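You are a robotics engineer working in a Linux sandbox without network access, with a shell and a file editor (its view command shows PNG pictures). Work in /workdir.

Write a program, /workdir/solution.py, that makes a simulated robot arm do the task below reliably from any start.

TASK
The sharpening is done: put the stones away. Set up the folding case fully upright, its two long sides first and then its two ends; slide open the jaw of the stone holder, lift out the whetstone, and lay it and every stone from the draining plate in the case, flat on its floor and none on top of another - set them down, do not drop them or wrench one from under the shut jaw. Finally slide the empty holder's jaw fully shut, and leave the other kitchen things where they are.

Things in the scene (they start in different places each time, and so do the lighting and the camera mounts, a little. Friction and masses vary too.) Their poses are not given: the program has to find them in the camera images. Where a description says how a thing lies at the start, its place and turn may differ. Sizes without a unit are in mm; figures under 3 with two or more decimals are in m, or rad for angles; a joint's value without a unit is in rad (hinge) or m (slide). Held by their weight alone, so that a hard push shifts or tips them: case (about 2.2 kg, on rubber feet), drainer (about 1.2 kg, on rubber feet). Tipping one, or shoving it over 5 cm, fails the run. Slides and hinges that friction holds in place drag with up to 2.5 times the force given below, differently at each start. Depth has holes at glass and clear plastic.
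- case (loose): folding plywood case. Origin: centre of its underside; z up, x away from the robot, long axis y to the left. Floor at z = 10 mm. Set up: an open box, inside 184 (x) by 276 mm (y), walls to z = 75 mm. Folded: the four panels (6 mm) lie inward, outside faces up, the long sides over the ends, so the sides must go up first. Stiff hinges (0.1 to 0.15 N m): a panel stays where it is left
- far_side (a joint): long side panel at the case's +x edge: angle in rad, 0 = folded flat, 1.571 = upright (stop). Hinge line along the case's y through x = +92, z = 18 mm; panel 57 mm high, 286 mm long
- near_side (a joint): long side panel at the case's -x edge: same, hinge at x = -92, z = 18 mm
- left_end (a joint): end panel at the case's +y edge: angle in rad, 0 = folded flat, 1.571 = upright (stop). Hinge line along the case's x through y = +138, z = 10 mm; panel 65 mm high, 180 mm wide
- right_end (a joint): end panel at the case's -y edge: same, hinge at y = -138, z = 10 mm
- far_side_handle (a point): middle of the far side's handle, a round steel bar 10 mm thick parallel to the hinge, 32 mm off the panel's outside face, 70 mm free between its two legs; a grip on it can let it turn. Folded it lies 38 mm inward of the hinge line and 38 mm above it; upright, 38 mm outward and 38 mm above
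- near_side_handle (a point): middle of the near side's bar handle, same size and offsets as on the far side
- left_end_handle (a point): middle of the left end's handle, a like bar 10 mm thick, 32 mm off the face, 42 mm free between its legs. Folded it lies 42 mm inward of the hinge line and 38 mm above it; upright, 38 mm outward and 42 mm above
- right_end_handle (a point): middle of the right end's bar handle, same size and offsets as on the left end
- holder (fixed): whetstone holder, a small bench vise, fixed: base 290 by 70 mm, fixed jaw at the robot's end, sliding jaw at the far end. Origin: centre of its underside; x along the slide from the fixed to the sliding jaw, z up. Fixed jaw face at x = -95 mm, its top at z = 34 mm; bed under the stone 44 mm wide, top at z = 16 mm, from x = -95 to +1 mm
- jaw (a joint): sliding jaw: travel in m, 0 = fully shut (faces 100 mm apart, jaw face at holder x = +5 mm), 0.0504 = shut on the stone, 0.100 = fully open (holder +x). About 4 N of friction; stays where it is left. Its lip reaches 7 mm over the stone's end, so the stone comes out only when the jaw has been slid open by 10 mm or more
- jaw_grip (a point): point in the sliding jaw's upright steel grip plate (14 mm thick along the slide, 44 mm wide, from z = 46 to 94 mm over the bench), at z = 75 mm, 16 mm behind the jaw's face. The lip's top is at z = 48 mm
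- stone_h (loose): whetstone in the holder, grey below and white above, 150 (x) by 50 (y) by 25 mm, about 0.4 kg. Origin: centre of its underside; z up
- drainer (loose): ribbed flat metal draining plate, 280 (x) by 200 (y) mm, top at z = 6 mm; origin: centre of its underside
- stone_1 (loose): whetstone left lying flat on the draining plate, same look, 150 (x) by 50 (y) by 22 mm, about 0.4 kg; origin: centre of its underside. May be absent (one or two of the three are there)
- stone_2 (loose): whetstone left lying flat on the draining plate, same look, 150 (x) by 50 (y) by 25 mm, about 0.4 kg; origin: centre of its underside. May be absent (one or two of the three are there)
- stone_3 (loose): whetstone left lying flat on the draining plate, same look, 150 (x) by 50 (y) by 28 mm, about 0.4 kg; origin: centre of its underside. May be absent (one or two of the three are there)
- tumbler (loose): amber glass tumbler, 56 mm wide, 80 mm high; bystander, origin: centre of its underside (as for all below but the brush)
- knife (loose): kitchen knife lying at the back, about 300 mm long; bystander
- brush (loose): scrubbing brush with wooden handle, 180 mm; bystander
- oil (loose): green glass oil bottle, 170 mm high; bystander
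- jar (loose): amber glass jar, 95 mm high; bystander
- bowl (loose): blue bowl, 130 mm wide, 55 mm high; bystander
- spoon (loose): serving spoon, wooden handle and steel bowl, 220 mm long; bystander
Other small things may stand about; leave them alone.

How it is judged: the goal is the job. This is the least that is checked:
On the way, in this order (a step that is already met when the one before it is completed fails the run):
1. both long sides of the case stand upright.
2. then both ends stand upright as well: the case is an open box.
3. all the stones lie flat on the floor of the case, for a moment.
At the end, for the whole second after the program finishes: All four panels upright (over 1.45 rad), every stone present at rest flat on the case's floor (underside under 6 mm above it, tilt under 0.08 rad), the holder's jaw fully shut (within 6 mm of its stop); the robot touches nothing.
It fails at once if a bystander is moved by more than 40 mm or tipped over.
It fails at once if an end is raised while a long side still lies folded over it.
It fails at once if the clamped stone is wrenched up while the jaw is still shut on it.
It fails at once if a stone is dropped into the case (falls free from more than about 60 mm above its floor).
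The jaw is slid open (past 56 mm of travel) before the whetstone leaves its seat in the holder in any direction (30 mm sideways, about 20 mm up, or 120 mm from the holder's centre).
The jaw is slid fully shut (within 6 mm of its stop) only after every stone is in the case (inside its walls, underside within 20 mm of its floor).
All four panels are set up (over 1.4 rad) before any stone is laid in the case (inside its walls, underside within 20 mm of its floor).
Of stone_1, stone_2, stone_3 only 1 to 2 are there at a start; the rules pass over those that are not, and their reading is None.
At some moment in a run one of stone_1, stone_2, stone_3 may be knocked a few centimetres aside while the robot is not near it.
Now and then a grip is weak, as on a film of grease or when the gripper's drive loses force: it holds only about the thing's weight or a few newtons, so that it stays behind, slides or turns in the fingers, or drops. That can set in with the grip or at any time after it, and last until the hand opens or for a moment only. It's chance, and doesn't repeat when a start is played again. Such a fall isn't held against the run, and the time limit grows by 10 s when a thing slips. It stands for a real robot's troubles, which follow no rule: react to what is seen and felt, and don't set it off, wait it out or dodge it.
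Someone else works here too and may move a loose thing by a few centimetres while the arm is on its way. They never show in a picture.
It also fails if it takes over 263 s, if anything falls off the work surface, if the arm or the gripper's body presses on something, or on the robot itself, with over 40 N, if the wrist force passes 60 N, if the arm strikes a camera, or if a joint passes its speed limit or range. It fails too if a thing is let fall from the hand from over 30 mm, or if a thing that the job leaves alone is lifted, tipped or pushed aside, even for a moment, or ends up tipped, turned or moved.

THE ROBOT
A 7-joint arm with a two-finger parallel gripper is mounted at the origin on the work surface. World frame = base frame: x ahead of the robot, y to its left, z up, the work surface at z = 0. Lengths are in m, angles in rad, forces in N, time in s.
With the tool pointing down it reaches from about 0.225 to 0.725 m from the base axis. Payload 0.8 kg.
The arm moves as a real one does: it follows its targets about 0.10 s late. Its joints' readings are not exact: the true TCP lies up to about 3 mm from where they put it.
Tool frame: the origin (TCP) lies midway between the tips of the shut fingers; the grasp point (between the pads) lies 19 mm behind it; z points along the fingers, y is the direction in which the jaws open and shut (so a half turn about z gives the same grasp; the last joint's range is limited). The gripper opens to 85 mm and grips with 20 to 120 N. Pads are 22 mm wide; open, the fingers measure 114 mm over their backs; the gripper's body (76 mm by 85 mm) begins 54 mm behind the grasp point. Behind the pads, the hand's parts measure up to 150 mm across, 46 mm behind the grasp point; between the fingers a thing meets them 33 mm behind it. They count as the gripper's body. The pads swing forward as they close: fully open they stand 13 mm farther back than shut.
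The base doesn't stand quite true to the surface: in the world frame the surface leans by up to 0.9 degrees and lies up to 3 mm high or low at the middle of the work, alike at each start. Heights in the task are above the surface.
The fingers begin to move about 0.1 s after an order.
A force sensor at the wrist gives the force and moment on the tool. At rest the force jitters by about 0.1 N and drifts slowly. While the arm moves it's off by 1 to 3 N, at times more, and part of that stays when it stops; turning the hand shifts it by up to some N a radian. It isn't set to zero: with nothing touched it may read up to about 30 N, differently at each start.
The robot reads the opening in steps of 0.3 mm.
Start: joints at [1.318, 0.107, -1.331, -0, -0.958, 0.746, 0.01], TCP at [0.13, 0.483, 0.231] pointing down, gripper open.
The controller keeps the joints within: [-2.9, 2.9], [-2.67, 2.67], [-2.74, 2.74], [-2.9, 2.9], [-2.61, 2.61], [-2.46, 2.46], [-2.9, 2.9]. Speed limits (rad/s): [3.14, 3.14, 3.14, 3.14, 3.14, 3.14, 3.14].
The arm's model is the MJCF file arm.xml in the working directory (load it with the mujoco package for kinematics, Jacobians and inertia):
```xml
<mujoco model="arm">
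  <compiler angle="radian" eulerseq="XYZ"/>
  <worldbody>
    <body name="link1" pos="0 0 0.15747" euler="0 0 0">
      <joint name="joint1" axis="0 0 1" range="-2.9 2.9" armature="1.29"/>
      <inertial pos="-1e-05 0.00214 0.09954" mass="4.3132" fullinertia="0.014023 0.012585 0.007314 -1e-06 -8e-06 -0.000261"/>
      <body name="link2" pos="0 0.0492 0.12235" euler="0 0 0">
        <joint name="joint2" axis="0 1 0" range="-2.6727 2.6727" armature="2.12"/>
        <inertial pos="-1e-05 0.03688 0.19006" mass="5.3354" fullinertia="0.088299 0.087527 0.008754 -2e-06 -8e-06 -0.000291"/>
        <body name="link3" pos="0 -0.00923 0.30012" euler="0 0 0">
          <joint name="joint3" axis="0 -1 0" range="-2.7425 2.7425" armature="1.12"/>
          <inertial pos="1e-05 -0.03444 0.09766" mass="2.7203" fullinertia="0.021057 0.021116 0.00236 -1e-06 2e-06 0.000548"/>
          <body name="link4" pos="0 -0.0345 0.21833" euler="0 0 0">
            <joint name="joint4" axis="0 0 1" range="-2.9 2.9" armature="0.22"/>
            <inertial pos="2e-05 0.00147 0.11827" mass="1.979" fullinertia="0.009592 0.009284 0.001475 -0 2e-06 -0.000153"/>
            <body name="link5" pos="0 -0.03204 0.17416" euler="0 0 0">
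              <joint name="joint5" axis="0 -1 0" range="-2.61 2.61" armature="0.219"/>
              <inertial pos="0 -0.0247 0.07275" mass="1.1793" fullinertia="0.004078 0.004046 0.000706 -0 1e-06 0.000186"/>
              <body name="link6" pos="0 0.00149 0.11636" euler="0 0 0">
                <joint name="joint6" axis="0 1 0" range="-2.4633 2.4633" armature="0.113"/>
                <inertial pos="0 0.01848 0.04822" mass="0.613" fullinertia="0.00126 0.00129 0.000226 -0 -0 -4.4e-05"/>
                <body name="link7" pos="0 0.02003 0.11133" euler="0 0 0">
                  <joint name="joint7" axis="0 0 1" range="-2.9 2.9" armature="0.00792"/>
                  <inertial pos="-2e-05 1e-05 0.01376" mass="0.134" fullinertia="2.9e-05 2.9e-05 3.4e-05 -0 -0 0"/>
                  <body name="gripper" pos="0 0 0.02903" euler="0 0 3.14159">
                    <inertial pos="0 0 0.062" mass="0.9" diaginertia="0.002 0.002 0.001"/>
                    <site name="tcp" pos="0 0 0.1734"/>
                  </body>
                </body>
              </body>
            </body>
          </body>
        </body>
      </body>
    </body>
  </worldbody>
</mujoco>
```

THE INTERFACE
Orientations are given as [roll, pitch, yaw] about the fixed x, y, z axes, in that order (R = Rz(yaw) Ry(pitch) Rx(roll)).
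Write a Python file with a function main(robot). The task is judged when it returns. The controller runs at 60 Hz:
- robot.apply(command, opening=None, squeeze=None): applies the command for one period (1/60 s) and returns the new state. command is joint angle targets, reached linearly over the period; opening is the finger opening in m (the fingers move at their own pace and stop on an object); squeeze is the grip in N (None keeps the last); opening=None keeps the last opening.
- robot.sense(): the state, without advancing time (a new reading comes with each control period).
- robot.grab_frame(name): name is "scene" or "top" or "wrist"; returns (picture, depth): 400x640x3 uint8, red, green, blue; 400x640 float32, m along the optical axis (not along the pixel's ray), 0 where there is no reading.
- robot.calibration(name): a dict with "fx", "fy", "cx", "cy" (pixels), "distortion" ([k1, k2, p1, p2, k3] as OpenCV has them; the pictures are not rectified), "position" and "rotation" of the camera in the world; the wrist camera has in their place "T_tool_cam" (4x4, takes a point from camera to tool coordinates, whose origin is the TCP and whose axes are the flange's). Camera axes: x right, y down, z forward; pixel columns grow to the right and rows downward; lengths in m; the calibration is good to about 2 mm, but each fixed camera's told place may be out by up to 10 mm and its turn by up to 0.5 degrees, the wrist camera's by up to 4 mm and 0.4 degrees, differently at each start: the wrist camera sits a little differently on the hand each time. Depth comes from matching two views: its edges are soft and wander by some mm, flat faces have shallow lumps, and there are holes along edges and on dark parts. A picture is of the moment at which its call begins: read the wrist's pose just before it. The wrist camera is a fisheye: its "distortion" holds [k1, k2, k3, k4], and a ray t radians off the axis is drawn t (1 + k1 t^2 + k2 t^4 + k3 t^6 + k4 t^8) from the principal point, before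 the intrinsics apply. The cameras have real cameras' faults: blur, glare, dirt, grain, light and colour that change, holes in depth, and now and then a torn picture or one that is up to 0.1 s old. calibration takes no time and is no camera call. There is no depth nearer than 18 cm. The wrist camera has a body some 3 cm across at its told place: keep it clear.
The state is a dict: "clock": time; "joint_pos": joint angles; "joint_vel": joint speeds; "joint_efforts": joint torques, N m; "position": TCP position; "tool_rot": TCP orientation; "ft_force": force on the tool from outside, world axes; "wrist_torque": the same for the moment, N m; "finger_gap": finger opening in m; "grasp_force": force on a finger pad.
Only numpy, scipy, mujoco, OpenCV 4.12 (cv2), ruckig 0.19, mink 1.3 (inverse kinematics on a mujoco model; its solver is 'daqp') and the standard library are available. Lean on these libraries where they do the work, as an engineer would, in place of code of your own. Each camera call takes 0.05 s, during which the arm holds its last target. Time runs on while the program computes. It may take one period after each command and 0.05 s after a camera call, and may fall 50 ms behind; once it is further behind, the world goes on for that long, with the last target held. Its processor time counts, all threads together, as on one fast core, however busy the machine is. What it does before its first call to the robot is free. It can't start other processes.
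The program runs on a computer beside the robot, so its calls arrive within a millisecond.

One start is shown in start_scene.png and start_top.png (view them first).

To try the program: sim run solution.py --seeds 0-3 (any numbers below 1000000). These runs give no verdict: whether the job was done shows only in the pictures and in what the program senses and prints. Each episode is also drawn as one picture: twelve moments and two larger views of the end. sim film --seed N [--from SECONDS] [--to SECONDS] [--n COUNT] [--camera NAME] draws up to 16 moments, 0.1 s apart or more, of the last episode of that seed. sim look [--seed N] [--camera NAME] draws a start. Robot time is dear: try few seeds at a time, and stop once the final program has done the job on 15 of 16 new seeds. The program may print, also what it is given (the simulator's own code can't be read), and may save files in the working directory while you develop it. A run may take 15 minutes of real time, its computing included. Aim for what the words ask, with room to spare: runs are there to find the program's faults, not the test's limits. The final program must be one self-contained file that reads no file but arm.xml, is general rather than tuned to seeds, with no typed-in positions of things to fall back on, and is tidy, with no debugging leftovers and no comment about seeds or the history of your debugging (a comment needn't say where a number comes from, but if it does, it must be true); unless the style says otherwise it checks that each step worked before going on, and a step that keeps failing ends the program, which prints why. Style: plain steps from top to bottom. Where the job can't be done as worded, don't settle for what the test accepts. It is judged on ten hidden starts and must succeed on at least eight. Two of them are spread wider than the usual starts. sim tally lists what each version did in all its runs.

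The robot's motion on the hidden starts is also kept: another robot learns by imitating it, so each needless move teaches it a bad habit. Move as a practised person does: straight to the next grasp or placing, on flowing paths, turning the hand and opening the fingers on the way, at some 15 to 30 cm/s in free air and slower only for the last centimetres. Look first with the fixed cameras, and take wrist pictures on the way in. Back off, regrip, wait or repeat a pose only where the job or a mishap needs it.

```bash
cd /workdir; ls -la; cat arm.xml | head -5; sim --help; nproc; python -V
```

View /workdir/start_scene.png

View /workdir/start_top.png

```text
total 728
drwxr-xr-x  3 agent agent   4096 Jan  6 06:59 .
drwxr-xr-x 23 root  root    4096 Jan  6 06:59 ..
-rw-r--r--  1 agent agent   2409 Jan  1  1970 arm.xml
drwxr-xr-x  2 agent agent   4096 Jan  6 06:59 pics
-rw-r--r--  1 agent agent 434705 Jan  1  1970 start_scene.png
-rw-r--r--  1 agent agent 288386 Jan  1  1970 start_top.png
<mujoco model="arm">
  <compiler angle="radian" eulerseq="XYZ"/>
  <worldbody>
    <body name="link1" pos="0 0 0.15747" euler="0 0 0">
      <joint name="joint1" axis="0 0 1" range="-2.9 2.9" armature="1.29"/>
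usage: sim [-h] {run,look,film,tally} ...

positional arguments:
  {run,look,film,tally}

options:
  -h, --help            show this help message and exit
4
Python 3.13.15
```

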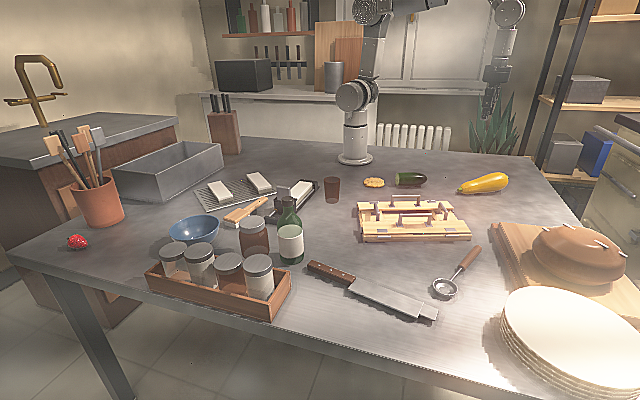

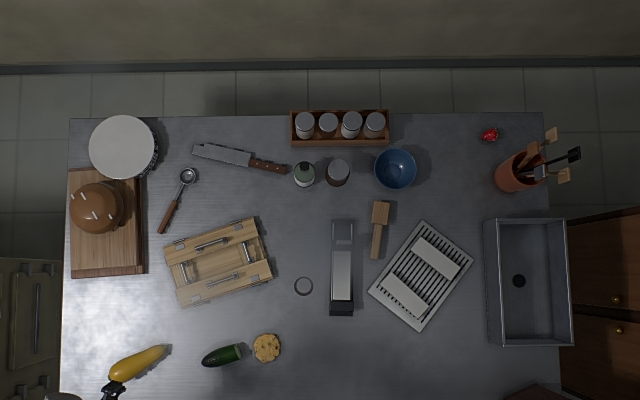

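```bash
cd /workdir; for c in run look film tally; do sim $c --help; done; ls pics; python -c "import matplotlib" ; pip list 2>/dev/null
```

```text
usage: sim run [-h] [--seeds SEEDS] [--film] program

positional arguments:
  program

options:
  -h, --help     show this help message and exit
  --seeds SEEDS
  --film
usage: sim look [-h] [--seed SEED] [--camera CAMERA]

options:
  -h, --help       show this help message and exit
  --seed SEED
  --camera CAMERA
usage: sim film [-h] [--seed SEED] [--from START] [--to STOP] [--n N]
                [--camera CAMERA]

options:
  -h, --help       show this help message and exit
  --seed SEED
  --from START
  --to STOP
  --n N
  --camera CAMERA
usage: sim tally [-h] [program]

positional arguments:
  program

options:
  -h, --help  show this help message and exit
Traceback (most recent call last):
  File "<string>", line 1, in <module>
    import matplotlib
ModuleNotFoundError: No module named 'matplotlib'
```

```bash
cd /workdir; mkdir -p data; cat > cap.py <<'E'
import numpy as np, pickle, os, time
def main(robot):
    d={'state':robot.sense()}
    for n in ['top','scene','wrist']:
        d[n+'_cal']=robot.calibration(n)
        d[n]=[robot.grab_frame(n) for _ in range(3 if n!='wrist' else 1)]
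    k=len(os.listdir('data'))
    pickle.dump(d,open(f'data/cap_{time.time():.3f}.pkl','wb'))
    print({k:v for k,v in d.items() if k.endswith('cal') or k=='state'})
E
time sim run cap.py --seeds 0-1; ls data pics
```

```text
seed 0: ran (1.65 s)
  peaks (forces smoothed over 0.04 s; joint_speed as a share of its limit): {'wrist_N': 0.61, 'joint_speed': 0.01}
  printed:
    {'state': {'clock': 0.0, 'joint_pos': array([ 1.31786979e+00,  1.15790728e-01, -1.34224593e+00,  1.20246083e-03,
           -9.60941206e-01,  7.46110413e-01,  1.01042963e-02]), 'joint_vel': array([ 0.00105863, -0.02067964,  0.01934731, -0.0017458 ,  0.00958054,
            0.00012369,  0.00028136]), 'joint_efforts': array([ 6.48690085e-01, -2.52820800e+01,  2.13656572e+01, -7.33528003e-01,
            1.76964561e+00,  9.20955494e-02,  3.94940930e-03]), 'position': array([0.12809812, 0.47738893, 0.22112877]), 'tool_rot': array([-3.14063501,  0.0235064 ,  1.30792609]), 'ft_force': array([ 2.4945175 ,  4.73700521, -7.93081821]), 'wrist_torque': array([ 0.12533234, -0.15396978, -0.05462613]), 'grasp_force': 0.0, 'finger_gap': 0.085374}, 'top_cal': {'fx': 471.7, 'fy': 471.7, 'cx': 305.7, 'cy': 223.39999999999998, 'distortion': array([-0.0166,  0.    ,  0.    ,  0.    ,  0.    ]), 'position': array([0.42739069, 0.02315865, 1.41881946]), 'rotation': array([-3.02658247, -0.00653305, -1.58103749])}, 'scene_cal': {'fx': 306.4, 'fy': 306.4, 'cx': 319.5, 'cy': 199.5, 'distortion': array([0., 0., 0., 0., 0.]), 'position': array([1.29178399, 0.27674604, 0.52262525]), 'rotation': array([-2.10416322e+00, -8.53967484e-04,  1.90305305e+00])}, 'wrist_cal': {'fx': 419.3, 'fy': 419.0, 'cx': 319.5, 'cy': 199.5, 'distortion': array([-0.012,  0.   ,  0.   ,  0.   ]), 'T_tool_cam': array([[-6.38577313e-04, -9.58012776e-01, -2.86724805e-01,
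             7.31428025e-02],
           [ 9.99998127e-01, -1.13561210e-03,  1.56719885e-03,
             2.21353442e-02],
           [-1.82700467e-03, -2.86723268e-01,  9.58011707e-01,
            -1.44055485e-01],
           [ 0.00000000e+00,  0.00000000e+00,  0.00000000e+00,
             1.00000000e+00]])}}
seed 1: ran (1.65 s)
  peaks (forces smoothed over 0.04 s; joint_speed as a share of its limit): {'wrist_N': 0.61, 'joint_speed': 0.01}
  printed:
    {'state': {'clock': 0.0, 'joint_pos': array([ 1.31787199e+00,  1.15792738e-01, -1.34224898e+00,  1.20027704e-03,
           -9.60940586e-01,  7.46116216e-01,  1.00999599e-02]), 'joint_vel': array([ 0.00129228, -0.02008625,  0.02239574, -0.00036353,  0.00978111,
           -0.00108914,  0.00073913]), 'joint_efforts': array([ 6.49267617e-01, -2.52777826e+01,  2.13677231e+01, -7.28412448e-01,
            1.77347367e+00,  9.37460460e-02,  3.88212382e-03]), 'position': array([0.12809723, 0.4773863 , 0.22112647]), 'tool_rot': array([-3.14063718,  0.02351662,  1.30793233]), 'ft_force': array([ 0.68954447, -4.55689165, -2.04617404]), 'wrist_torque': array([-0.04982174,  0.00540602, -0.0471306 ]), 'grasp_force': 0.0, 'finger_gap': 0.085374}, 'top_cal': {'fx': 471.7, 'fy': 471.7, 'cx': 305.7, 'cy': 223.39999999999998, 'distortion': array([-0.0166,  0.    ,  0.    ,  0.    ,  0.    ]), 'position': array([0.40468832, 0.03533991, 1.43631704]), 'rotation': array([-3.01841960e+00,  9.56715784e-04, -1.59069183e+00])}, 'scene_cal': {'fx': 306.4, 'fy': 306.4, 'cx': 319.5, 'cy': 199.5, 'distortion': array([0., 0., 0., 0., 0.]), 'position': array([1.29690123, 0.25626553, 0.48060144]), 'rotation': array([-2.07915399e+00, -1.61103715e-04,  1.86635398e+00])}, 'wrist_cal': {'fx': 419.3, 'fy': 419.0, 'cx': 319.5, 'cy': 199.5, 'distortion': array([-0.012,  0.   ,  0.   ,  0.   ]), 'T_tool_cam': array([[-6.38577313e-04, -9.58012776e-01, -2.86724805e-01,
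             7.31422380e-02],
           [ 9.99998127e-01, -1.13561210e-03,  1.56719885e-03,
             2.21411951e-02],
           [-1.82700467e-03, -2.86723268e-01,  9.58011707e-01,
            -1.44056370e-01],
           [ 0.00000000e+00,  0.00000000e+00,  0.00000000e+00,
             1.00000000e+00]])}}
2 run
data:
cap_1799218810.422.pkl
cap_1799218810.634.pkl

pics:

real	0m11.619s
user	0m0.046s
sys	0m0.013s
```

```bash
cd /workdir; sed -i '/print(/d' cap.py; sim run cap.py --seeds 2-19 | grep -c ran; cd data; i=0; for f in $(ls cap_*.pkl); do mv $f s$i.pkl; i=$((i+1)); done; cd ..; cat > mont.py <<'E'
import pickle, cv2, numpy as np
for b in range(0,20,6):
    ims=[]
    for i in range(b,b+6):
        try: d=pickle.load(open(f'data/s{i}.pkl','rb')); im=d['top'][0][0][:,:,::-1].copy()
        except: im=np.zeros((400,640,3),np.uint8)
        cv2.putText(im,str(i),(10,30),0,1,(0,255,0),2); ims.append(im)
    cv2.imwrite(f'pics/m{b}.png',np.vstack([np.hstack(ims[k:k+2]) for k in (0,2,4)]))
E
python mont.py; ls . pics
```

View /workdir/pics/m0.png

View /workdir/pics/m6.png

View /workdir/pics/m12.png

```text
18
.:
arm.xml
cap.py
data
mont.py
pics
start_scene.png
start_top.png

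pics:
m0.png
m12.png
m18.png
m6.png
```

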